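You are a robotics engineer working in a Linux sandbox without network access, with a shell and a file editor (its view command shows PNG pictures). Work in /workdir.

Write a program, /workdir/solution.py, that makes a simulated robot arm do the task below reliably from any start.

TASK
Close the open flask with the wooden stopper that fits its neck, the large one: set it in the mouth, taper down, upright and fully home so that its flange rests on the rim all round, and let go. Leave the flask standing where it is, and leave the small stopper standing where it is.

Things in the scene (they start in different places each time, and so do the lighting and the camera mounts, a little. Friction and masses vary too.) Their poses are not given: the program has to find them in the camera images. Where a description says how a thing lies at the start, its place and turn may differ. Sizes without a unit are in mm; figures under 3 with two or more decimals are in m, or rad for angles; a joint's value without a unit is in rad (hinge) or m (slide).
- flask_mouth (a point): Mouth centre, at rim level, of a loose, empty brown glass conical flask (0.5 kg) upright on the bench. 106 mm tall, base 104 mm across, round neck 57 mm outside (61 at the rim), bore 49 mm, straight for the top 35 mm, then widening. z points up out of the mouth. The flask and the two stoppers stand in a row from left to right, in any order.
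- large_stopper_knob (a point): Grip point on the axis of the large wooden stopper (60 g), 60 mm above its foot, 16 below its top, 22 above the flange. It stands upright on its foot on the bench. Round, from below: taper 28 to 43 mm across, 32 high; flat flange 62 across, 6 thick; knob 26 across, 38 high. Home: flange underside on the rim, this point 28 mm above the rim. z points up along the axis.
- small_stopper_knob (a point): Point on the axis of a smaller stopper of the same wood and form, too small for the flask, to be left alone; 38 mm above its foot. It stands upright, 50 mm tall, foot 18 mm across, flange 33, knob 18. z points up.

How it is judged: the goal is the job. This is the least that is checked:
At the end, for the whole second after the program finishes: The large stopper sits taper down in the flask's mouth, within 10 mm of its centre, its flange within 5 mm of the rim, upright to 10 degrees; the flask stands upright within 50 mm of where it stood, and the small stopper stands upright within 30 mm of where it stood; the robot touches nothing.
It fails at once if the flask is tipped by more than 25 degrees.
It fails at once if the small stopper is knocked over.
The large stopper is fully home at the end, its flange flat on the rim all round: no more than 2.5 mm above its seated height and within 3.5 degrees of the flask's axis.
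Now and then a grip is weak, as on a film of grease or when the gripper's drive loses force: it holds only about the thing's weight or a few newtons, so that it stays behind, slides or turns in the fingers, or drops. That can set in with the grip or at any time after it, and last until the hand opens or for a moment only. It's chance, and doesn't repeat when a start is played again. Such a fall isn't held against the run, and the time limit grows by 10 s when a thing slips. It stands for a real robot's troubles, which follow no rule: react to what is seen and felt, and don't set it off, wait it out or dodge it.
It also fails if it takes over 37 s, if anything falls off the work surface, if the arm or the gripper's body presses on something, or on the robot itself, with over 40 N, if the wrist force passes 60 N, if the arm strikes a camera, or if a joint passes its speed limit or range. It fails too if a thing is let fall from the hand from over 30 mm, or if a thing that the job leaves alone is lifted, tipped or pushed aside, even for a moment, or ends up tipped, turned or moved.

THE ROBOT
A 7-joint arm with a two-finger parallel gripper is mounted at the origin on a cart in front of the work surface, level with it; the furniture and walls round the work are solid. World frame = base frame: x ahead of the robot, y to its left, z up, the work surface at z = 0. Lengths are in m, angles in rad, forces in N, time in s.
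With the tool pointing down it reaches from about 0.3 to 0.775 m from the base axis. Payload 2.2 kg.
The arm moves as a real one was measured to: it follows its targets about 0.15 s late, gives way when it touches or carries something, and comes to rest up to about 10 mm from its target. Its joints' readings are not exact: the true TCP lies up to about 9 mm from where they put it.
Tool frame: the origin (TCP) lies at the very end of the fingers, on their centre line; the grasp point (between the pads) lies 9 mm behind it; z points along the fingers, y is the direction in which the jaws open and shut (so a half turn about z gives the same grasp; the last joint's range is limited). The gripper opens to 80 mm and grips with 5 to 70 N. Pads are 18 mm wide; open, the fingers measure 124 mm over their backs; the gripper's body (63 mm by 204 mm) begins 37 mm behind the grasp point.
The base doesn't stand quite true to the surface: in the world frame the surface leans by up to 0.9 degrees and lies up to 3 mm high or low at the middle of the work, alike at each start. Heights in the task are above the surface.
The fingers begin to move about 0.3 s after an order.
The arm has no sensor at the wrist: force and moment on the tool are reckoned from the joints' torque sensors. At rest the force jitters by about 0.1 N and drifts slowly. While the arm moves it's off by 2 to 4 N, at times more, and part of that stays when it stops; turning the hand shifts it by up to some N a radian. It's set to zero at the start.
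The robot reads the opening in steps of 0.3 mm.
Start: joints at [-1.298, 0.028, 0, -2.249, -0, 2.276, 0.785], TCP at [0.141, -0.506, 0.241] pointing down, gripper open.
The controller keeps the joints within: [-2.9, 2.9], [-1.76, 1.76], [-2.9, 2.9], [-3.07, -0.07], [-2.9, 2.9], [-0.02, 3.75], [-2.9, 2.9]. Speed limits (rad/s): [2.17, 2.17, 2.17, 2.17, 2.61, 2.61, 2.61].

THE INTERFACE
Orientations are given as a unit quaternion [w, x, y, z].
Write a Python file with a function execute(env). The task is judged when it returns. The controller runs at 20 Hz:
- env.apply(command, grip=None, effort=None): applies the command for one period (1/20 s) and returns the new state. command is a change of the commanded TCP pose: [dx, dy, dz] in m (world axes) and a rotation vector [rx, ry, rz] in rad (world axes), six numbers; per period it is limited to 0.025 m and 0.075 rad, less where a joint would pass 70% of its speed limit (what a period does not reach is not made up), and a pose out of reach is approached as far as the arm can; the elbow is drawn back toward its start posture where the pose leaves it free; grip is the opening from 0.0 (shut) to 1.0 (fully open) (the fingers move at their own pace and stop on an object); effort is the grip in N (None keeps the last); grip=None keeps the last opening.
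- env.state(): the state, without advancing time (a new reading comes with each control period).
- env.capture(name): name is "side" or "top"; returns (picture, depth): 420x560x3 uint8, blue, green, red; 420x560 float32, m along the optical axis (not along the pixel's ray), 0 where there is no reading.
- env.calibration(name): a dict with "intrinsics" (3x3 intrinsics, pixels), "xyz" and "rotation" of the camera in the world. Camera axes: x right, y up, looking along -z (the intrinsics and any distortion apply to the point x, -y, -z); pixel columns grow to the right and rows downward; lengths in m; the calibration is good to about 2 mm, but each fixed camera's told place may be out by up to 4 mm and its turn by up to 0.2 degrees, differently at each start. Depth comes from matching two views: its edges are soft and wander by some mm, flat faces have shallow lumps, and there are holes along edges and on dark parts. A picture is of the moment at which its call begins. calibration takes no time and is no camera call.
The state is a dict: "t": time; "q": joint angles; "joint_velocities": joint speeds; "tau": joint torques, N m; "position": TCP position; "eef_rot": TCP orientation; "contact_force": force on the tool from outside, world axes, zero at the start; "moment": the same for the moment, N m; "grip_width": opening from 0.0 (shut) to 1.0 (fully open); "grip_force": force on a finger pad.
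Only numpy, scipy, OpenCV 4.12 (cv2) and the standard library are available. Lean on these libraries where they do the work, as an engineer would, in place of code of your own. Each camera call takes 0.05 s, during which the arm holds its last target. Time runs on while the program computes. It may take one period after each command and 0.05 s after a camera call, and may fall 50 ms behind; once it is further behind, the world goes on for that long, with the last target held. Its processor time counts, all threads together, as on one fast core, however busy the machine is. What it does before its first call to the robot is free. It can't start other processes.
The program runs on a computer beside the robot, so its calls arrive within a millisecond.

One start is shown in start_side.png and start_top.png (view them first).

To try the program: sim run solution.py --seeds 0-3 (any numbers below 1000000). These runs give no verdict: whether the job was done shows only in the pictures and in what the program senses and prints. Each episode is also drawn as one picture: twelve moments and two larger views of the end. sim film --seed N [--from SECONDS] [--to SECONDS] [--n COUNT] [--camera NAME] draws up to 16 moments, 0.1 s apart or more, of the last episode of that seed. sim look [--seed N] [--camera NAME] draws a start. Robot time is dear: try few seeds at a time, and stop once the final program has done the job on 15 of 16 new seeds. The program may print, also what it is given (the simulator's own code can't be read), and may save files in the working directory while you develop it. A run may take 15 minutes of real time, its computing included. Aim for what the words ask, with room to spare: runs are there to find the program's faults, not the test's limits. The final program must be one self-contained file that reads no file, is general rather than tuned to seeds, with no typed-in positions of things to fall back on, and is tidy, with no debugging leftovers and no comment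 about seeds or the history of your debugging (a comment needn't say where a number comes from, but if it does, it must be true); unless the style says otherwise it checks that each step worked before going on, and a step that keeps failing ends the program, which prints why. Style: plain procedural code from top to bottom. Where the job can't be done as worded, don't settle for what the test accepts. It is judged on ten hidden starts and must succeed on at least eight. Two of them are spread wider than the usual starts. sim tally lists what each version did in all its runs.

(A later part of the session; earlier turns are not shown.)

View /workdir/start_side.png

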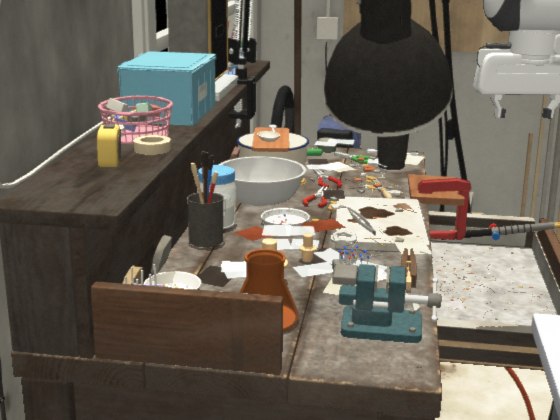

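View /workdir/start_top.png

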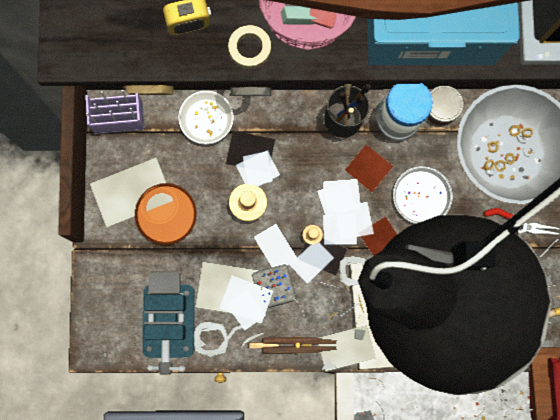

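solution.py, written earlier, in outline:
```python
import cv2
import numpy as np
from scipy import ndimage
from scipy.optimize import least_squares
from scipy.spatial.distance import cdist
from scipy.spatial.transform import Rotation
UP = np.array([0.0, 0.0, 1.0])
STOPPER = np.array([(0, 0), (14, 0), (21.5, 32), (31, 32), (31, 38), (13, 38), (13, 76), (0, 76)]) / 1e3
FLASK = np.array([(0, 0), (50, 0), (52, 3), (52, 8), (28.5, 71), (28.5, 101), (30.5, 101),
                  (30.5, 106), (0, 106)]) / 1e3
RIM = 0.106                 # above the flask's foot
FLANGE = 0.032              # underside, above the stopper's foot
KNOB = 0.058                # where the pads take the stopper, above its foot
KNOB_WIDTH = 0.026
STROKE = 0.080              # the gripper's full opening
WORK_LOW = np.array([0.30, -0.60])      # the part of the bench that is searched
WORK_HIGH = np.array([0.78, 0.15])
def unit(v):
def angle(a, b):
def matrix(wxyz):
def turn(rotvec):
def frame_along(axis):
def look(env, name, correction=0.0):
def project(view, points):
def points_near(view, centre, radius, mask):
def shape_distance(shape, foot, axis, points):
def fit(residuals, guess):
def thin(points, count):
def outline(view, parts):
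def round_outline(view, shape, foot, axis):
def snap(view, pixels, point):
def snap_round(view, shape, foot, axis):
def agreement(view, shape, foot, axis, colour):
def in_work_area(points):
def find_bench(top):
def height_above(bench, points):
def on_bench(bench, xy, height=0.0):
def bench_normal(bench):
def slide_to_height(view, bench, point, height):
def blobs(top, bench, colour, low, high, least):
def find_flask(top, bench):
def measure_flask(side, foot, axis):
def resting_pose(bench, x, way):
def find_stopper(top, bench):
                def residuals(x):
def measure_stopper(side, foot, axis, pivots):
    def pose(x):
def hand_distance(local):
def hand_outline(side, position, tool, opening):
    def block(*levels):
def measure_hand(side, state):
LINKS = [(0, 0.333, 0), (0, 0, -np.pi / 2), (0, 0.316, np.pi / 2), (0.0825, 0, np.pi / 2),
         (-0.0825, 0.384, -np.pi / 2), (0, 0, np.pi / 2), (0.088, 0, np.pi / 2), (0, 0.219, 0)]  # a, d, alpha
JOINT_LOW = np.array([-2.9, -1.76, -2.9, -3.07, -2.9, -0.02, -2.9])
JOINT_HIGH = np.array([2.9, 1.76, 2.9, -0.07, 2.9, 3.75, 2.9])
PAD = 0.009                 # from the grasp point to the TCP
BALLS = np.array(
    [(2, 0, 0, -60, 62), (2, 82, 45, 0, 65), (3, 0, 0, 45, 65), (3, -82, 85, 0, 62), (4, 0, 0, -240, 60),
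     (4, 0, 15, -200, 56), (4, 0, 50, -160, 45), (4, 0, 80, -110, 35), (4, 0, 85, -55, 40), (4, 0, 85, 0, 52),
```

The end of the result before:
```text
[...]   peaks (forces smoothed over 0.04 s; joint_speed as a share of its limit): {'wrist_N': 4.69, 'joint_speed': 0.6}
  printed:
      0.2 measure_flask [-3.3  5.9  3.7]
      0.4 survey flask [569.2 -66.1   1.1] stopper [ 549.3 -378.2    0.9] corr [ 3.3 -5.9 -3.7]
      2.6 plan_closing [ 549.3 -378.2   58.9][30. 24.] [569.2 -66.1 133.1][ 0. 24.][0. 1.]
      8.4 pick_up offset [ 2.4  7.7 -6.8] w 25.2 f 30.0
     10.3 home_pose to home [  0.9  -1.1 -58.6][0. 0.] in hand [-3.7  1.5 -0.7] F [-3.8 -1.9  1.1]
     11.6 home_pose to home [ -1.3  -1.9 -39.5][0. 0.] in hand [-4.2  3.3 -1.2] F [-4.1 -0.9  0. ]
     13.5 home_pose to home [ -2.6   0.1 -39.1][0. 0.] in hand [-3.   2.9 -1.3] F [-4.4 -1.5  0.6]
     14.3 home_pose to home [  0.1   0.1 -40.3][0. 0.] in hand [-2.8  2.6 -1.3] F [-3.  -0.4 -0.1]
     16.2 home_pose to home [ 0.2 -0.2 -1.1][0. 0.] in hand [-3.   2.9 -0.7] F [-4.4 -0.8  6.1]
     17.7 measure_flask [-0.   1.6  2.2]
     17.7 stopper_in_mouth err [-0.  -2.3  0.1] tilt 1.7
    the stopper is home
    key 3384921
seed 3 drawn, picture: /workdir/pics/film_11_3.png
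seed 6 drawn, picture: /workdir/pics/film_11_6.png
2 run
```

View /workdir/pics/film_11_6.png

```bash
cd /workdir; cat > an.py <<'E'
import pickle,sys
from solution import *
import solution as S
np.set_printoptions(suppress=True,linewidth=200,precision=1)
class Env:
    def __init__(s,fr,cal): s.fr=list(fr); s.cal=cal
    def capture(s,n): return s.fr.pop(0)[2]
    def calibration(s,n): return s.cal[n]
def draw(view,o,c=None,half=47,z=4):
    if c is None: c=(o.max(0)+o.min(0))/2
    c=np.rint(c).astype(int)-half
    im=cv2.resize(cv2.getRectSubPix(view['picture'].astype('u1'),(2*half+1,2*half+1),tuple(c+float(half))),None,fx=z,fy=z,interpolation=cv2.INTER_CUBIC)
    for p in o[::2]: cv2.circle(im,tuple(np.rint((p-c)*z+(z-1)/2).astype(int)),1,(0,255,0),-1)
    return im
def loadrun(k):
    log,views,cal=pickle.load(open(f'data/r{k}.pkl','rb'))
    env=Env(views,cal); env.state=lambda:views[0][0]
    scene,st=survey(env); rest=env.fr
    return log,scene,st,[(rest[i][0],rest[i][1],look(Env(rest[i:i+2],cal),rest[i][1],scene['correction'] if rest[i][1]=='side' else 0.)) for i in range(0,len(rest),2)],look(Env(views[4:6],cal),'side',scene['correction'])
def sheet(k,n=5):
    log,scene,st,V,s0=loadrun(k); nrm=bench_normal(scene['bench'])
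    s,_,v=V[0]; off=measure_hand(v,s); ims=[draw(v,hand_outline(v,s['position']+off,matrix(s['eef_rot']),s['grip_width']*.08))]
    for s,_,v in V[1:-1][-3:]:
        p=pose_of(s); r=measure_stopper(v,p[:3]+off-KNOB*nrm,nrm,-tool_frames(p)[:,1][None]); ims.append(draw(v,round_outline(v,STOPPER,*r) if r else project(v,p[None,:3])))
    v=V[-1][2]; r=measure_stopper(v,seat(scene),nrm,np.eye(3)[:2]); o=round_outline(v,FLASK,measure_flask(v,scene['flask'],nrm),nrm)
    ims.append(draw(v,np.vstack([round_outline(v,STOPPER,*r),o]) if r else o,project(v,seat(scene))))
    return np.hstack(ims+[ims[0]*0]*(n-len(ims)))
def trace(k,t0,t1,step=1):
    log=pickle.load(open(f'data/r{k}.pkl','rb'))[0]; c=np.cumsum([l[0][:3] for l in log],0)+log[0][2]['position']
    for (a,g,s),cc in list(zip(log,c))[::step]:
        if t0<=s['t']<=t1: print(f"{s['t']:.2f}",pose_of(s)[:3]*1e3,'cmd-pos',(cc-s['position'])*1e3,'F',s['contact_force'],f"w {s['grip_width']*80:.1f} f {s['grip_force']:.1f}",g)
if __name__=='__main__':
    cv2.imwrite('pics/z.png',np.vstack([sheet(k) for k in sys.argv[1:]]))
E
python3 an.py 3542571 3384921; python3 -c "
from an import *
trace(3542571,2.5,10,2); print(); trace(3542571,10,15); print(); trace(3384921,14.3,17)"
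```

View /workdir/pics/z.png

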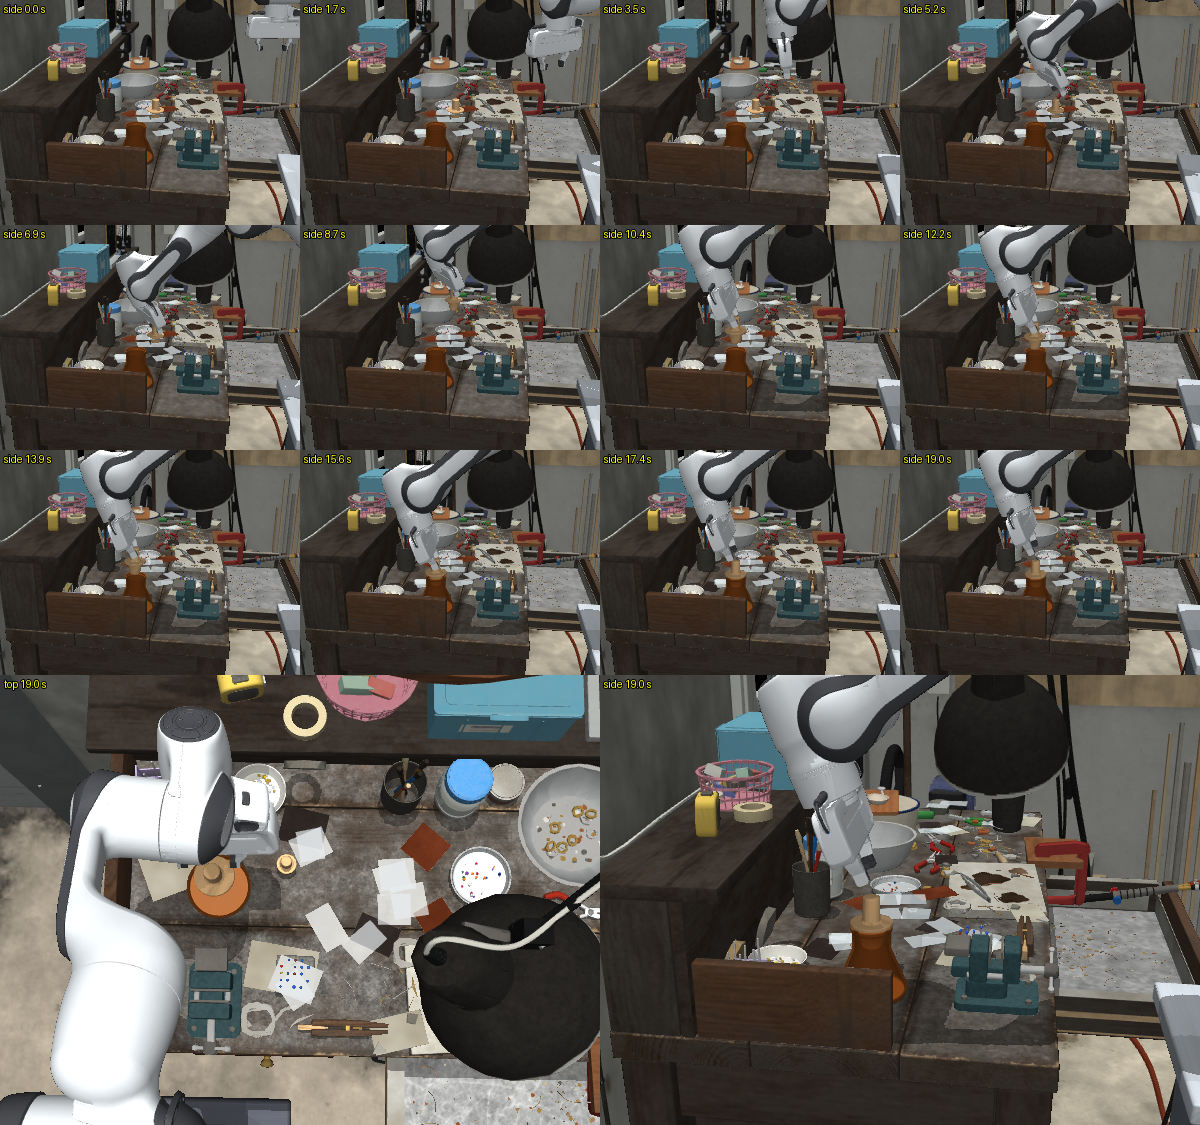

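```text
2.52 [341.1 -74.4 246.6] cmd-pos [2.  5.  3.4] F [-0.8 -0.4 -0.6] w 59.9 f 0.0 None
2.62 [342.1 -70.6 246.8] cmd-pos [1.1 1.2 3.2] F [-1.9 -0.1 -1.2] w 59.9 f 0.0 None
2.72 [342.2 -70.5 247. ] cmd-pos [ 2.9 -1.5  2.3] F [-1.7 -0.9 -1.9] w 59.9 f 0.0 None
2.82 [342.1 -71.7 247.6] cmd-pos [ 8.7 -7.6 -0. ] F [-0.6 -1.3 -1.5] w 59.9 f 0.0 None
2.92 [342.6 -75.1 249. ] cmd-pos [ 17.2 -15.9  -4.4] F [-2.2  1.6 -2.3] w 59.9 f 0.0 None
3.02 [346.8 -83.3 250.6] cmd-pos [ 25.3 -23.6  -9.9] F [-1.3  1.1 -2.1] w 59.9 f 0.0 None
3.12 [355.3 -95.7 250.4] cmd-pos [ 31.6 -30.5 -14.5] F [-1.8  0.3  0. ] w 59.9 f 0.0 None
3.22 [ 367.8 -111.7  248. ] cmd-pos [ 36.  -36.2 -17.5] F [-2.5 -0.2 -1.1] w 59.9 f 0.0 None
3.32 [ 383.7 -131.2  243.7] cmd-pos [ 38.1 -40.  -18.9] F [-2.4  0.2 -0.8] w 59.9 f 0.0 None
3.42 [ 401.6 -153.4  237.8] cmd-pos [ 38.1 -40.9 -18.8] F [-2.1  0.  -1. ] w 59.9 f 0.0 None
3.52 [ 420.2 -176.9  230.9] cmd-pos [ 36.2 -38.8 -17.2] F [-1.9  0.5 -0.8] w 59.9 f 0.0 None
3.62 [ 438.3 -200.   223.5] cmd-pos [ 32.4 -34.1 -14.4] F [-2.4 -1.  -2.2] w 59.9 f 0.0 None
3.72 [ 455.2 -220.8  216.6] cmd-pos [ 26.6 -27.7 -11. ] F [-1.6 -0.3 -1.2] w 59.9 f 0.0 None
3.82 [ 469.9 -237.8  210.4] cmd-pos [ 18.8 -19.6  -7. ] F [-1.5 -0.6 -0.4] w 59.9 f 0.0 None
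3.92 [ 481.3 -250.   205.3] cmd-pos [  9.8 -10.4  -2.7] F [-1.4 -0.3 -1.7] w 59.9 f 0.0 None
4.02 [ 488.4 -256.6  202. ] cmd-pos [ 2.6 -3.8  0.6] F [-0.7 -0.4 -1.6] w 59.9 f 0.0 None
4.12 [ 491.4 -258.4  200.8] cmd-pos [-0.4 -2.   1.8] F [-1.9 -1.  -0.5] w 59.9 f 0.0 None
4.22 [ 491.9 -258.6  201.1] cmd-pos [-0.8 -1.8  1.5] F [-2.1 -0.3 -0.6] w 59.9 f 0.0 None
4.42 [ 492.  -258.8  201.3] cmd-pos [-1.1 -2.  -6.6] F [-3.  -0.4 -0.8] w 59.9 f 0.0 None
4.52 [ 491.7 -258.7  200.2] cmd-pos [ -1.2  -2.9 -26.9] F [-2.3 -0.7  1.2] w 59.9 f 0.0 None
4.62 [ 488.4 -257.3  190.1] cmd-pos [  1.6  -5.5 -44.7] F [-0.6  0.1  1.2] w 59.9 f 0.0 None
4.72 [ 484.7 -256.7  167.2] cmd-pos [  5.   -7.1 -47.4] F [-1.7 -0.   1.3] w 59.9 f 0.0 None
4.82 [ 482.5 -257.7  136.7] cmd-pos [  7.   -6.7 -32.2] F [-1.8  0.   0.1] w 59.9 f 0.0 None
4.92 [ 481.2 -258.8  109.5] cmd-pos [ 8.3 -5.7 -7. ] F [-1.6 -1.8 -2.7] w 59.9 f 0.0 None
5.02 [ 482.4 -260.1   96.2] cmd-pos [ 7.1 -4.4  6.3] F [-1.1 -0.9 -2.6] w 59.9 f 0.0 None
5.12 [ 485.7 -261.6   97. ] cmd-pos [ 6.6 -3.8  7.6] F [-2.  -0.3 -1.5] w 59.9 f 0.0 None
5.22 [ 489.9 -263.3  100.6] cmd-pos [ 3.8 -2.3  5.3] F [-1.9 -0.4 -2.3] w 59.9 f 0.0 None
5.32 [ 492.3 -264.1  102.6] cmd-pos [ 1.1 -1.4  1.1] F [-1.4 -1.  -0.3] w 59.9 f 0.0 None
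5.42 [ 493.1 -264.1  102.9] cmd-pos [-0.4 -1.  -5.4] F [-1.7 -1.3 -1.6] w 59.9 f 0.0 None
5.52 [ 492.2 -263.8  101.7] cmd-pos [ -0.4  -1.  -13.1] F [-0.7 -0.4 -1.4] w 59.9 f 0.0 None
5.62 [ 489.7 -262.6   97. ] cmd-pos [  1.7  -1.9 -19. ] F [-0.6 -1.3 -0.7] w 59.9 f 0.0 None
5.72 [ 487.4 -261.6   88. ] cmd-pos [  4.4  -3.  -20.1] F [-0.6 -0.2 -0.1] w 59.9 f 0.0 None
5.82 [ 486.4 -261.    76.6] cmd-pos [  6.3  -3.9 -16.2] F [-0.7 -0.7 -0.2] w 59.9 f 0.0 None
5.92 [ 485.7 -260.6   65.8] cmd-pos [ 8.1 -4.9 -8.3] F [-2.4 -0.7 -1.8] w 59.9 f 0.0 None
6.02 [ 486.5 -261.    59.3] cmd-pos [ 8.7 -5.1 -1.7] F [-1.9  0.7 -1.1] w 59.9 f 0.0 None
6.12 [ 488.7 -262.1   58.1] cmd-pos [ 7.5 -4.4  0.4] F [-2.3  0.6 -1.1] w 59.9 f 0.0 None
6.22 [ 491.4 -263.6   60. ] cmd-pos [ 5.1 -2.9 -0.4] F [-2.7 -0.8 -1.1] w 59.9 f 0.0 None
6.32 [ 493.2 -264.5   61.3] cmd-pos [ 2.6 -1.4 -1.4] F [-1.3 -0.1 -1.3] w 59.9 f 0.0 None
6.42 [ 493.5 -264.7   61.5] cmd-pos [ 0.9 -0.4 -1.8] F [-1.9 -0.  -1.8] w 59.9 f 0.0 None
6.52 [ 493.4 -264.7   61.5] cmd-pos [-0.4  0.4 -1.9] F [-2.2 -0.  -1.3] w 59.9 f 0.0 None
6.62 [ 493.5 -264.7   61.5] cmd-pos [-1.8  1.3 -2.1] F [-1.8  0.3 -0.8] w 59.9 f 0.0 None
6.72 [ 492.9 -264.4   61.2] cmd-pos [-2.5  1.8 -2. ] F [-1.8  0.1 -1. ] w 59.9 f 0.0 None
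6.82 [ 491.9 -263.9   60.7] cmd-pos [-2.5  1.9 -1.4] F [-1.9 -1.  -1.1] w 59.9 f 0.0 None
6.92 [ 491.  -263.4   60.3] cmd-pos [-2.1  1.9 -0.8] F [-1.6 -0.6 -1.3] w 59.9 f 0.0 None
7.02 [ 490.3 -263.    60. ] cmd-pos [-1.7  1.8 -0.2] F [-1.7 -1.5 -0.5] w 59.9 f 0.0 None
7.12 [ 490.  -262.9   59.9] cmd-pos [-1.3  1.8  0.5] F [-1.2 -2.  -0.8] w 59.9 f 0.0 None
7.22 [ 490.  -262.9   59.8] cmd-pos [-1.2  1.9  1. ] F [-1.  -2.2 -1. ] w 59.9 f 0.0 None
7.32 [ 490.  -262.9   59.8] cmd-pos [-1.2  1.9  1.3] F [-1.2 -1.9 -1. ] w 59.9 f 0.0 0.0
7.42 [ 489.9 -262.9   59.8] cmd-pos [-1.1  1.9  1.3] F [-1.2 -1.9 -1. ] w 59.9 f 0.0 0.0
7.52 [ 490.  -262.9   59.8] cmd-pos [-1.2  1.9  1.2] F [-1.2 -2.  -1. ] w 59.9 f 0.0 0.0
7.62 [ 490.  -262.9   59.8] cmd-pos [-1.2  2.   1.2] F [-1.1 -2.1 -0.8] w 57.8 f 0.0 0.0
7.72 [ 490.  -262.9   59.8] cmd-pos [-1.2  2.   1.2] F [-1.3 -2.2 -0.9] w 49.3 f 0.0 0.0
7.82 [ 489.9 -262.9   59.8] cmd-pos [-1.1  2.   1.3] F [-0.9 -2.  -0.7] w 39.5 f 0.0 0.0
7.92 [ 489.9 -262.9   59.8] cmd-pos [-1.2  2.   1.2] F [-1.1 -2.1 -1. ] w 29.5 f 0.0 0.0
8.02 [ 490.  -262.9   59.8] cmd-pos [-1.2  1.9  1.2] F [-1.3 -1.6 -0.4] w 25.2 f 29.9 None
8.12 [ 490.  -262.9   59.8] cmd-pos [-1.2  1.9  2.3] F [-1.2 -2.  -0.7] w 25.2 f 29.9 None
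8.22 [ 489.9 -262.9   59.8] cmd-pos [-1.1  1.9 10.6] F [-1.2 -1.8 -0.8] w 25.2 f 29.9 None
8.32 [ 490.3 -263.1   60.9] cmd-pos [-1.5  2.2 25.1] F [-1.6 -1.8 -2.7] w 25.2 f 29.9 None
8.42 [ 492.  -264.1   68.4] cmd-pos [-3.2  3.3 38.5] F [-2.4 -0.9 -5.4] w 25.2 f 29.9 None
8.52 [ 494.6 -265.7   85.9] cmd-pos [-5.8  5.  44.9] F [-0.6 -0.4 -4.8] w 25.2 f 29.9 None
8.62 [ 496.4 -267.1  111.1] cmd-pos [-7.5  6.4 43.5] F [-1.9 -0.9 -3. ] w 25.2 f 29.9 None
8.72 [ 496.5 -267.5  139.1] cmd-pos [-7.6  6.9 36.5] F [-1.3 -1.  -2.9] w 25.2 f 29.9 None
8.82 [ 495.1 -267.1  164.8] cmd-pos [-6.1  6.5 26.4] F [-0.9 -1.2 -2.9] w 25.2 f 29.9 None
8.92 [ 493.  -266.   184.6] cmd-pos [-4.   5.5 14.8] F [-1.5 -0.4 -2.1] w 25.2 f 29.9 None
9.02 [ 491.3 -265.   196.7] cmd-pos [-2.2  4.5  3.8] F [-1.8 -0.4 -1.3] w 25.2 f 29.9 None
9.12 [ 490.2 -264.5  200.4] cmd-pos [-1.2  3.9  0. ] F [-1.2 -0.9 -1.7] w 25.2 f 29.9 None
9.22 [ 489.6 -264.1  200. ] cmd-pos [5.2 4.2 0.5] F [-2.2 -1.1 -2.5] w 25.2 f 29.9 None
9.32 [ 490.1 -263.4  200. ] cmd-pos [20.9  5.3  0.3] F [-2.8 -0.9 -2.9] w 25.2 f 29.9 None
9.42 [ 496.9 -261.1  201.9] cmd-pos [37.8  5.8 -1.9] F [-3.7 -1.6 -1.6] w 25.2 f 29.9 None
9.52 [ 514.4 -256.9  205.1] cmd-pos [47.6  4.8 -5.4] F [-4.  -1.1 -1.5] w 25.2 f 29.9 None
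9.62 [ 539.5 -251.6  207.2] cmd-pos [48.6  2.4 -7.7] F [-2.7 -1.2 -0.7] w 25.2 f 29.9 None
9.72 [ 566.8 -247.   206.6] cmd-pos [41.3  0.1 -7.3] F [-1.2 -0.7 -1.5] w 25.2 f 29.9 None
9.82 [ 591.2 -244.2  203.8] cmd-pos [27.5 -1.4 -4.5] F [-0.9 -0.5 -1.6] w 25.2 f 29.9 None
9.92 [ 608.6 -243.4  200. ] cmd-pos [11.6 -2.1 -0.8] F [-1.3 -0.  -1.6] w 25.2 f 29.9 None

10.02 [ 616.7 -244.7  197. ] cmd-pos [ 3.5 -0.9  2.2] F [-0.7  0.7 -1.4] w 25.2 f 29.9 None
10.07 [ 618.1 -245.7  196.4] cmd-pos [2.2 0.1 2.8] F [-1.7  0.1 -3.1] w 25.2 f 29.9 None
10.12 [ 618.5 -246.5  196.4] cmd-pos [1.8 0.9 2.9] F [-1.8 -0.6 -2.1] w 25.2 f 29.9 None
10.27 [ 618.6 -247.2  197.8] cmd-pos [1.7 1.7 1.4] F [-1.7 -1.4 -2.5] w 25.2 f 29.9 None
10.32 [ 618.6 -247.3  198. ] cmd-pos [1.8 1.6 0.7] F [-1.9 -0.8 -2.6] w 25.2 f 29.9 None
10.37 [ 618.5 -247.3  198. ] cmd-pos [ 2.   1.2 -1. ] F [-2.4 -0.8 -2.8] w 25.2 f 29.9 None
10.42 [ 618.4 -247.2  197.9] cmd-pos [ 2.5  0.5 -3.4] F [-2.6 -0.5 -2.8] w 25.2 f 29.9 None
10.47 [ 618.3 -247.1  197.8] cmd-pos [ 3.  -0.3 -6.4] F [-2.9 -0.4 -2. ] w 25.2 f 29.9 None
10.52 [ 618.1 -247.1  197.1] cmd-pos [ 3.6 -1.2 -9.2] F [-1.8 -0.1 -1.1] w 25.2 f 29.9 None
10.57 [ 617.8 -247.2  195.5] cmd-pos [  4.5  -2.  -11.3] F [-1.7 -0.1 -1.1] w 25.2 f 29.9 None
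10.62 [ 617.1 -247.4  192.8] cmd-pos [  5.8  -2.8 -12.1] F [-1.1 -1.  -0.5] w 25.2 f 29.9 None
10.67 [ 616.3 -247.8  189.3] cmd-pos [  7.3  -3.3 -11.5] F [-1.1 -1.5 -0.7] w 25.2 f 29.9 None
10.72 [ 615.7 -248.1  185.4] cmd-pos [ 8.7 -3.7 -9.6] F [-0.7 -0.3 -1.3] w 25.2 f 29.9 None
10.77 [ 615.4 -248.7  181.6] cmd-pos [ 9.8 -3.6 -6.6] F [-1.6 -0.8 -1.1] w 25.2 f 29.9 None
10.82 [ 615.6 -249.4  178.2] cmd-pos [10.5 -3.4 -3.5] F [-1.8 -0.2 -1.2] w 25.2 f 29.9 None
10.87 [ 616.1 -250.   175.7] cmd-pos [10.8 -3.3 -1.1] F [-0.7 -1.2 -1.2] w 25.2 f 29.9 None
10.92 [ 617.1 -250.5  174.3] cmd-pos [10.6 -3.1  0.3] F [-2.2 -0.5 -1.5] w 25.2 f 29.9 None
10.97 [ 618.3 -250.9  173.9] cmd-pos [10.3 -3.1  0.9] F [-1.7  0.1 -2.2] w 25.2 f 29.9 None
11.02 [ 619.5 -251.4  174.2] cmd-pos [ 9.7 -3.   1. ] F [-1.  -0.6 -2.1] w 25.2 f 29.9 None
11.07 [ 620.5 -251.8  174.9] cmd-pos [ 9.  -2.9  0.5] F [-1.7 -0.4 -2.3] w 25.2 f 29.9 None
11.12 [ 621.6 -252.1  175.6] cmd-pos [ 8.1 -2.7 -0.2] F [-1.3 -0.3 -1.8] w 25.2 f 29.9 None
11.17 [ 622.4 -252.6  176.1] cmd-pos [ 7.2 -2.4 -0.6] F [-2.1 -0.2 -1.9] w 25.2 f 29.9 None
11.22 [ 623.  -252.8  176.4] cmd-pos [ 6.4 -2.2 -1.1] F [-2.1 -1.1 -2.1] w 25.2 f 29.9 None
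11.27 [ 623.5 -253.2  176.6] cmd-pos [ 5.5 -1.7 -1.5] F [-2.5 -0.3 -3.2] w 25.2 f 29.9 None
11.32 [ 623.8 -253.5  176.8] cmd-pos [ 4.7 -1.3 -2. ] F [-2.3 -0.6 -3.4] w 25.2 f 29.9 None
11.37 [ 624.  -253.9  176.9] cmd-pos [ 4.1 -0.7 -2.3] F [-2.2  0.2 -1.9] w 25.2 f 29.9 None
11.42 [ 624.  -254.2  176.9] cmd-pos [ 3.4 -0.2 -2.6] F [-2.3 -0.3 -2.4] w 25.2 f 29.9 None
11.47 [ 623.9 -254.4  176.7] cmd-pos [ 3.   0.3 -2.8] F [-2.2  0.2 -3. ] w 25.2 f 29.9 None
11.52 [ 623.7 -254.4  176.3] cmd-pos [ 2.7  0.6 -2.5] F [-1.8 -0.1 -2.8] w 25.2 f 29.9 None
11.57 [ 623.4 -254.3  175.7] cmd-pos [ 2.5  0.9 -2.2] F [-2.3  0.2 -2.1] w 25.2 f 29.9 None
11.62 [ 623.  -254.1  175. ] cmd-pos [ 2.4  1.  -1.6] F [-1.4 -0.4 -1.5] w 25.2 f 29.9 None
11.67 [ 622.7 -253.9  174.4] cmd-pos [ 2.4  1.1 -0.8] F [-1.4 -0.6 -2. ] w 25.2 f 29.9 None
11.72 [ 622.4 -253.8  173.9] cmd-pos [ 2.4  1.2 -0.1] F [-1.9 -0.4 -2. ] w 25.2 f 29.9 None
11.77 [ 622.2 -253.7  173.5] cmd-pos [2.4 1.4 0.6] F [-1.6 -1.2 -1.6] w 25.2 f 29.9 None
11.82 [ 622.  -253.7  173.2] cmd-pos [2.4 1.5 1.2] F [-1.6 -1.  -2. ] w 25.2 f 29.9 None
11.87 [ 622.  -253.7  173.1] cmd-pos [2.3 1.7 1.7] F [-1.4 -1.  -2. ] w 25.2 f 29.9 None
11.92 [ 622.  -253.6  173.1] cmd-pos [2.1 1.8 2.2] F [-1.1 -0.5 -1.9] w 25.2 f 29.9 None
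11.97 [ 622.  -253.7  173.2] cmd-pos [1.9 2.1 2.6] F [-1.1 -0.7 -1.7] w 25.2 f 29.9 None
12.02 [ 622.1 -253.6  173.2] cmd-pos [1.7 2.2 3. ] F [-1.4 -0.5 -1.8] w 25.2 f 29.9 None
12.07 [ 622.1 -253.6  173.2] cmd-pos [1.5 2.4 3.5] F [-1.3 -0.8 -1.9] w 25.2 f 29.9 None
12.12 [ 622.1 -253.6  173.2] cmd-pos [1.3 2.6 3.9] F [-1.1 -0.5 -1.9] w 25.2 f 29.9 None
12.27 [ 622.1 -253.6  173.2] cmd-pos [1.3 2.6 3.9] F [-1.3 -0.6 -1.8] w 25.2 f 29.9 None
12.32 [ 622.1 -253.6  173.2] cmd-pos [1.3 2.6 1.9] F [-1.  -0.6 -2. ] w 25.2 f 29.9 None
12.37 [ 622.1 -253.6  173.2] cmd-pos [ 1.3  2.6 -0.1] F [-1.1 -0.7 -1.8] w 25.2 f 29.9 None
12.42 [ 622.1 -253.6  173.1] cmd-pos [ 1.3  2.5 -2. ] F [-0.9 -0.8 -1.6] w 25.2 f 29.9 None
12.47 [ 621.9 -253.5  172.8] cmd-pos [ 1.5  2.4 -3.6] F [-1.3 -0.9 -1.9] w 25.2 f 29.9 None
12.52 [ 621.4 -253.3  171.9] cmd-pos [ 1.9  2.2 -5. ] F [-1.3 -0.1 -1.7] w 25.2 f 29.9 None
12.57 [ 620.8 -253.1  170.7] cmd-pos [ 2.7  1.8 -6.1] F [ 0.3  0.2 -1.5] w 25.2 f 29.9 None
12.62 [ 620.1 -252.7  169.2] cmd-pos [ 3.6  1.4 -7.1] F [-0.3 -1.1 -2.3] w 25.2 f 29.9 None
12.67 [ 619.3 -252.4  167.5] cmd-pos [ 4.6  0.9 -8. ] F [-1.3 -1.3 -1.3] w 25.2 f 29.9 None
12.72 [ 618.7 -252.2  165.7] cmd-pos [ 5.6  0.5 -8.8] F [-1.6 -0.8 -1.1] w 25.2 f 29.9 None
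12.77 [ 618.4 -252.   163.6] cmd-pos [ 6.4  0.1 -9.4] F [-1.8 -0.6  0.3] w 25.2 f 29.9 None
12.82 [ 618.3 -252.   161.2] cmd-pos [ 7.  -0.3 -9.6] F [-1.7  0.2 -0.8] w 25.2 f 29.9 None
12.87 [ 618.4 -252.   158.6] cmd-pos [ 7.4 -0.5 -9.5] F [-1.7 -0.  -1. ] w 25.2 f 29.9 None
12.92 [ 618.7 -252.1  155.8] cmd-pos [ 7.6 -0.7 -9.2] F [-0.3 -0.9 -1.6] w 25.2 f 29.9 None
12.97 [ 618.9 -252.2  152.9] cmd-pos [ 7.9 -0.8 -8.6] F [-0.7 -1.2 -2.1] w 25.2 f 29.9 None
13.02 [ 619.1 -252.3  149.9] cmd-pos [ 8.1 -1.  -7.9] F [-1.  -0.2 -0.9] w 25.2 f 29.9 None
13.07 [ 619.3 -252.3  147.2] cmd-pos [ 8.3 -1.2 -7.2] F [-1.3 -0.2 -1.4] w 25.2 f 29.9 None
13.12 [ 619.5 -252.4  144.7] cmd-pos [ 8.5 -1.4 -6.7] F [-1.6 -1.6 -0.6] w 25.2 f 29.9 None
13.17 [ 619.6 -252.5  142.4] cmd-pos [ 8.7 -1.6 -4.3] F [-1.9  0.  -0.6] w 25.2 f 29.9 None
13.22 [ 619.7 -252.5  140.4] cmd-pos [ 8.9 -1.7 -2.1] F [-0.7 -1.1 -1.2] w 25.2 f 29.9 None
13.27 [ 619.9 -252.6  139. ] cmd-pos [ 9.  -1.9 -0.5] F [-2.3 -0.7 -2.2] w 25.2 f 29.9 None
13.32 [ 620.2 -252.7  138.3] cmd-pos [ 8.9 -1.9 -0.6] F [-1.8 -0.2 -1.7] w 25.2 f 29.9 None
13.37 [ 620.8 -252.9  138.4] cmd-pos [ 8.5 -1.8 -1.3] F [-0.8 -0.1 -2.4] w 25.2 f 29.9 None
13.42 [ 621.2 -253.1  138.8] cmd-pos [ 8.1 -1.7 -2.3] F [-1.6 -0.6 -1.8] w 25.2 f 29.9 None
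13.47 [ 621.6 -253.3  139.2] cmd-pos [ 7.7 -1.6 -3.3] F [-1.7 -0.3 -1.2] w 25.2 f 29.9 None
13.52 [ 621.8 -253.4  139.2] cmd-pos [ 7.5 -1.6 -4.1] F [-1.6 -0.  -1. ] w 25.2 f 29.9 None
13.57 [ 621.8 -253.4  138.8] cmd-pos [ 7.6 -1.6 -4.6] F [-1.4  0.3 -1.6] w 25.2 f 29.9 None
13.62 [ 621.8 -253.3  138.2] cmd-pos [ 7.6 -1.7 -4.8] F [-1.1 -0.1 -1.7] w 25.2 f 29.9 None
13.67 [ 621.6 -253.3  137.2] cmd-pos [ 7.8 -1.8 -4.7] F [-0.8  0.1 -0.7] w 25.2 f 29.9 None
13.72 [ 621.5 -253.3  136.2] cmd-pos [ 7.9 -1.9 -4.6] F [-1.3 -0.8 -1.6] w 25.2 f 29.9 None
13.77 [ 621.4 -253.2  135.1] cmd-pos [ 8.1 -2.  -4.3] F [-2.7 -0.7 -0.4] w 25.2 f 29.9 None
13.82 [ 621.7 -253.3  134.5] cmd-pos [ 7.8 -2.1 -4.5] F [-1.3 -0.3  2.5] w 25.2 f 30.0 None
13.97 [ 622.3 -253.6  134.5] cmd-pos [ 7.2 -1.7 -4.5] F [-1.7 -0.1  1.4] w 25.2 f 30.0 None
14.02 [ 622.3 -253.6  134.5] cmd-pos [ 7.1 -1.7 -4.5] F [-1.5  0.1  1.4] w 25.2 f 30.0 0.75
14.07 [ 622.3 -253.6  134.5] cmd-pos [ 7.2 -1.7 -4.5] F [-1.7  0.3  1.3] w 25.2 f 30.0 0.75
14.12 [ 622.3 -253.6  134.5] cmd-pos [ 7.1 -1.7 -4.5] F [-1.6  0.4  1.3] w 25.2 f 30.0 0.75
14.17 [ 622.3 -253.6  134.5] cmd-pos [ 7.1 -1.7 -4.5] F [-1.8  0.3  1.3] w 25.2 f 30.0 0.75
14.22 [ 622.3 -253.6  134.5] cmd-pos [ 7.2 -1.7 -4.5] F [-2.   0.4  1.3] w 25.2 f 30.0 0.75
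14.27 [ 622.3 -253.6  134.5] cmd-pos [ 7.1 -1.7 -4.6] F [-2.   0.4  1.3] w 25.2 f 30.0 0.75
14.32 [ 622.3 -253.5  134.3] cmd-pos [ 7.2 -1.8 -4.4] F [-1.6 -0.1 -0.2] w 27.4 f 0.0 0.75
14.37 [ 622.2 -253.6  133.8] cmd-pos [ 7.3 -1.8 -3.9] F [-1.  -0.7 -0.5] w 31.3 f 0.0 0.75
14.42 [ 622.1 -253.5  133.2] cmd-pos [ 7.4 -1.9 -3.2] F [-0.9 -1.8 -0.7] w 35.9 f 0.0 0.75
14.47 [ 622.  -253.5  132.6] cmd-pos [ 7.5 -1.8 -2.7] F [-1.5 -0.5 -0.5] w 40.7 f 0.0 0.75
14.52 [ 622.  -253.5  132.3] cmd-pos [ 7.5 -1.9 -2.3] F [-2.1 -0.1 -0.7] w 45.6 f 0.0 0.75
14.57 [ 622.1 -253.5  132.2] cmd-pos [ 7.4 -1.8 -2.2] F [-2.2 -0.  -0.9] w 50.8 f 0.0 0.75
14.62 [ 622.2 -253.5  132.2] cmd-pos [ 7.3 -1.8 -2.2] F [-2.4 -0.2 -0.9] w 55.7 f 0.0 0.75
14.67 [ 622.3 -253.6  132.3] cmd-pos [ 7.2 -1.8 -1.4] F [-2.5  0.5 -1.2] w 58.4 f 0.0 None
14.72 [ 622.4 -253.6  132.4] cmd-pos [ 7.1 -1.7  1.4] F [-2.9  0.3 -1. ] w 59.6 f 0.0 None
14.77 [ 622.6 -253.7  132.7] cmd-pos [ 6.9 -1.6  5.7] F [-3.  -0.1 -1.9] w 59.9 f 0.0 None
14.82 [ 623.2 -253.9  133.3] cmd-pos [ 6.3 -1.4 11.2] F [-2.2 -1.1 -1.8] w 59.9 f 0.0 None
14.87 [ 624.4 -254.5  134.7] cmd-pos [ 5.  -0.8 16.9] F [-2.2 -0.1 -2.3] w 59.9 f 0.0 None
14.92 [ 626.5 -255.3  137.2] cmd-pos [ 2.9  0.  22.3] F [-1.9 -0.8 -3. ] w 59.9 f 0.0 None
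14.97 [ 629.1 -256.4  141.1] cmd-pos [ 0.2  1.1 26.5] F [-3.1 -0.  -3.5] w 59.9 f 0.0 None

14.34 [569.4 -76.6 181.6] cmd-pos [-2.3  0.   1.3] F [-2.7  0.2 -0.1] w 25.2 f 30.0 None
14.39 [569.3 -76.6 181.5] cmd-pos [-2.2  0.  -0.7] F [-2.7 -0.1  0.1] w 25.2 f 30.0 None
14.44 [568.9 -76.6 181.2] cmd-pos [-1.8  0.  -2.4] F [-3.3  0.   0.2] w 25.2 f 30.0 None
14.49 [568.2 -76.5 180.6] cmd-pos [-1.  -0.1 -3.8] F [-3.3 -0.9  1.5] w 25.2 f 30.0 None
14.54 [567.4 -76.4 179.6] cmd-pos [ 0.1 -0.2 -5. ] F [-3.3 -1.   0.7] w 25.2 f 30.0 None
14.59 [566.7 -76.4 178.3] cmd-pos [ 1.1 -0.3 -6. ] F [-3.7 -0.3  1.2] w 25.2 f 30.0 None
14.64 [566.1 -76.3 176.8] cmd-pos [ 2.2 -0.3 -7. ] F [-2.7 -0.7  1.3] w 25.2 f 30.0 None
14.69 [565.6 -76.2 175.3] cmd-pos [ 3.2 -0.4 -8. ] F [-2.9 -1.5  1. ] w 25.2 f 30.0 None
14.74 [565.2 -76.2 173.7] cmd-pos [ 4.2 -0.5 -9. ] F [-3.7 -1.3  2.1] w 25.2 f 30.0 None
14.79 [565.  -76.2 171.9] cmd-pos [ 5.  -0.6 -9.9] F [-3.3 -0.8  1.9] w 25.2 f 30.0 None
14.84 [565.1 -76.2 169.9] cmd-pos [  5.6  -0.6 -10.6] F [-3.7 -0.2  1.3] w 25.2 f 30.0 None
14.89 [565.4 -76.1 167.6] cmd-pos [  6.1  -0.7 -11. ] F [-3.5  0.3  2.3] w 25.2 f 30.0 None
14.94 [565.7 -76.1 165. ] cmd-pos [  6.3  -0.8 -11. ] F [-3.9  0.   1.7] w 25.2 f 30.0 None
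14.99 [566.2 -76.2 162.2] cmd-pos [  6.5  -0.8 -10.8] F [-3.1 -1.3  1. ] w 25.2 f 30.0 None
15.04 [566.5 -76.3 159.1] cmd-pos [  6.7  -0.7 -10.2] F [-4.  -1.8  0.8] w 25.2 f 30.0 None
15.09 [566.8 -76.3 156.1] cmd-pos [ 6.9 -0.7 -9.4] F [-3.8 -0.9  1.1] w 25.2 f 30.0 None
15.14 [567.  -76.3 153.1] cmd-pos [ 7.1 -0.7 -8.6] F [-3.  -0.8  1.5] w 25.2 f 30.0 None
15.19 [567.1 -76.3 150.3] cmd-pos [ 7.3 -0.8 -5.8] F [-3.5 -0.4  1.7] w 25.2 f 30.0 None
15.24 [567.3 -76.3 147.9] cmd-pos [ 7.6 -0.8 -3.2] F [-3.2 -0.7  0.8] w 25.2 f 30.0 None
15.29 [567.3 -76.4 146. ] cmd-pos [ 7.9 -0.7 -1.2] F [-3.7 -1.   0.4] w 25.2 f 30.0 None
15.34 [567.6 -76.4 145.2] cmd-pos [ 7.9 -0.7 -0.9] F [-3.4 -1.2  1. ] w 25.2 f 30.0 None
15.39 [568.1 -76.5 145.1] cmd-pos [ 7.6 -0.7 -1.4] F [-3.  -0.4  0.9] w 25.2 f 30.0 None
15.44 [568.7 -76.5 145.5] cmd-pos [ 7.1 -0.6 -2.3] F [-3.2  0.2  0.3] w 25.2 f 30.0 None
15.49 [569.2 -76.6 145.8] cmd-pos [ 6.7 -0.5 -3.2] F [-4.1 -0.6  0.3] w 25.2 f 30.0 None
15.54 [569.5 -76.6 146. ] cmd-pos [ 6.4 -0.5 -4.1] F [-4.5 -0.9  1.2] w 25.2 f 30.0 None
15.59 [569.6 -76.6 146. ] cmd-pos [ 6.3 -0.5 -4.8] F [-4.5 -0.9  0.7] w 25.2 f 30.0 None
15.64 [569.5 -76.6 145.5] cmd-pos [ 6.4 -0.4 -5.2] F [-4.9 -0.3  0.9] w 25.2 f 30.0 None
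15.69 [569.4 -76.6 144.8] cmd-pos [ 6.6 -0.5 -5.3] F [-3.1 -0.5  1.2] w 25.2 f 30.0 None
15.74 [569.2 -76.6 143.9] cmd-pos [ 6.8 -0.5 -5.3] F [-3.4  0.9  0.3] w 25.2 f 30.0 None
15.79 [569.1 -76.6 142.9] cmd-pos [ 7.  -0.4 -5.2] F [-3.  -0.2  0.7] w 25.2 f 30.0 None
15.84 [569.  -76.6 142. ] cmd-pos [ 7.1 -0.4 -5. ] F [-2.4 -0.7  0.5] w 25.2 f 30.0 None
15.89 [569.3 -76.6 141.7] cmd-pos [ 6.9 -0.5 -5.6] F [-3.6 -0.9  2.7] w 25.2 f 30.0 None
15.94 [569.6 -76.6 141.8] cmd-pos [ 6.7 -0.4 -6.5] F [-3.8 -0.8  2.3] w 25.2 f 30.0 None
15.99 [569.6 -76.6 141.7] cmd-pos [ 6.6 -0.3 -7.3] F [-3.9 -0.9  3.7] w 25.2 f 30.0 None
16.04 [569.7 -76.6 141.6] cmd-pos [ 6.6 -0.3 -8.3] F [-4.2 -1.   4.4] w 25.2 f 30.0 None
16.19 [569.7 -76.6 141.6] cmd-pos [ 6.6 -0.4 -8.2] F [-4.4 -0.8  6.1] w 25.2 f 30.0 None
16.24 [569.7 -76.6 141.6] cmd-pos [ 6.5 -0.4 -8.2] F [-4.8 -0.7  6.3] w 25.2 f 30.0 0.75
16.29 [569.7 -76.6 141.6] cmd-pos [ 6.6 -0.4 -8.2] F [-4.5 -0.7  6.1] w 25.2 f 30.0 0.75
16.34 [569.7 -76.6 141.5] cmd-pos [ 6.6 -0.4 -8.2] F [-4.6 -1.   6.1] w 25.2 f 30.0 0.75
16.39 [569.7 -76.6 141.5] cmd-pos [ 6.6 -0.4 -8.2] F [-4.8 -0.8  6.2] w 25.2 f 30.0 0.75
16.44 [569.7 -76.6 141.6] cmd-pos [ 6.6 -0.4 -8.2] F [-4.7 -0.7  6.3] w 25.2 f 30.0 0.75
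16.49 [569.7 -76.6 141.6] cmd-pos [ 6.6 -0.4 -8.2] F [-4.7 -0.7  6.3] w 25.2 f 30.0 0.75
16.54 [569.7 -76.6 141.2] cmd-pos [ 6.5 -0.3 -7.8] F [-4.2 -0.8  2.2] w 27.4 f 0.0 0.75
16.59 [569.7 -76.6 139.9] cmd-pos [ 6.6 -0.4 -6.6] F [-3.3  0.1  1.3] w 31.3 f 0.0 0.75
16.64 [569.5 -76.6 138.3] cmd-pos [ 6.7 -0.4 -5. ] F [-2.7 -1.2  1.9] w 35.9 f 0.0 0.75
16.69 [569.4 -76.6 136.9] cmd-pos [ 6.8 -0.4 -3.6] F [-3.  -1.7  1.3] w 40.7 f 0.0 0.75
16.74 [569.4 -76.6 135.9] cmd-pos [ 6.9 -0.3 -2.6] F [-3.1 -2.5  1.5] w 45.9 f 0.0 0.75
16.79 [569.5 -76.6 135.5] cmd-pos [ 6.7 -0.4 -2.2] F [-3.5 -1.7  1.5] w 50.8 f 0.0 0.75
16.84 [569.7 -76.7 135.5] cmd-pos [ 6.6 -0.3 -2.2] F [-4.1 -2.2  1.4] w 55.7 f 0.0 0.75
16.89 [570.  -76.7 135.8] cmd-pos [ 6.3 -0.3 -1.4] F [-3.3 -1.2  1.2] w 58.4 f 0.0 None
16.94 [570.3 -76.7 136. ] cmd-pos [ 6.  -0.3  1.4] F [-3.8 -0.8  1.4] w 59.6 f 0.0 None
16.99 [570.6 -76.7 136.3] cmd-pos [ 5.6 -0.2  6.1] F [-4.  -0.9  0.8] w 59.9 f 0.0 None
```

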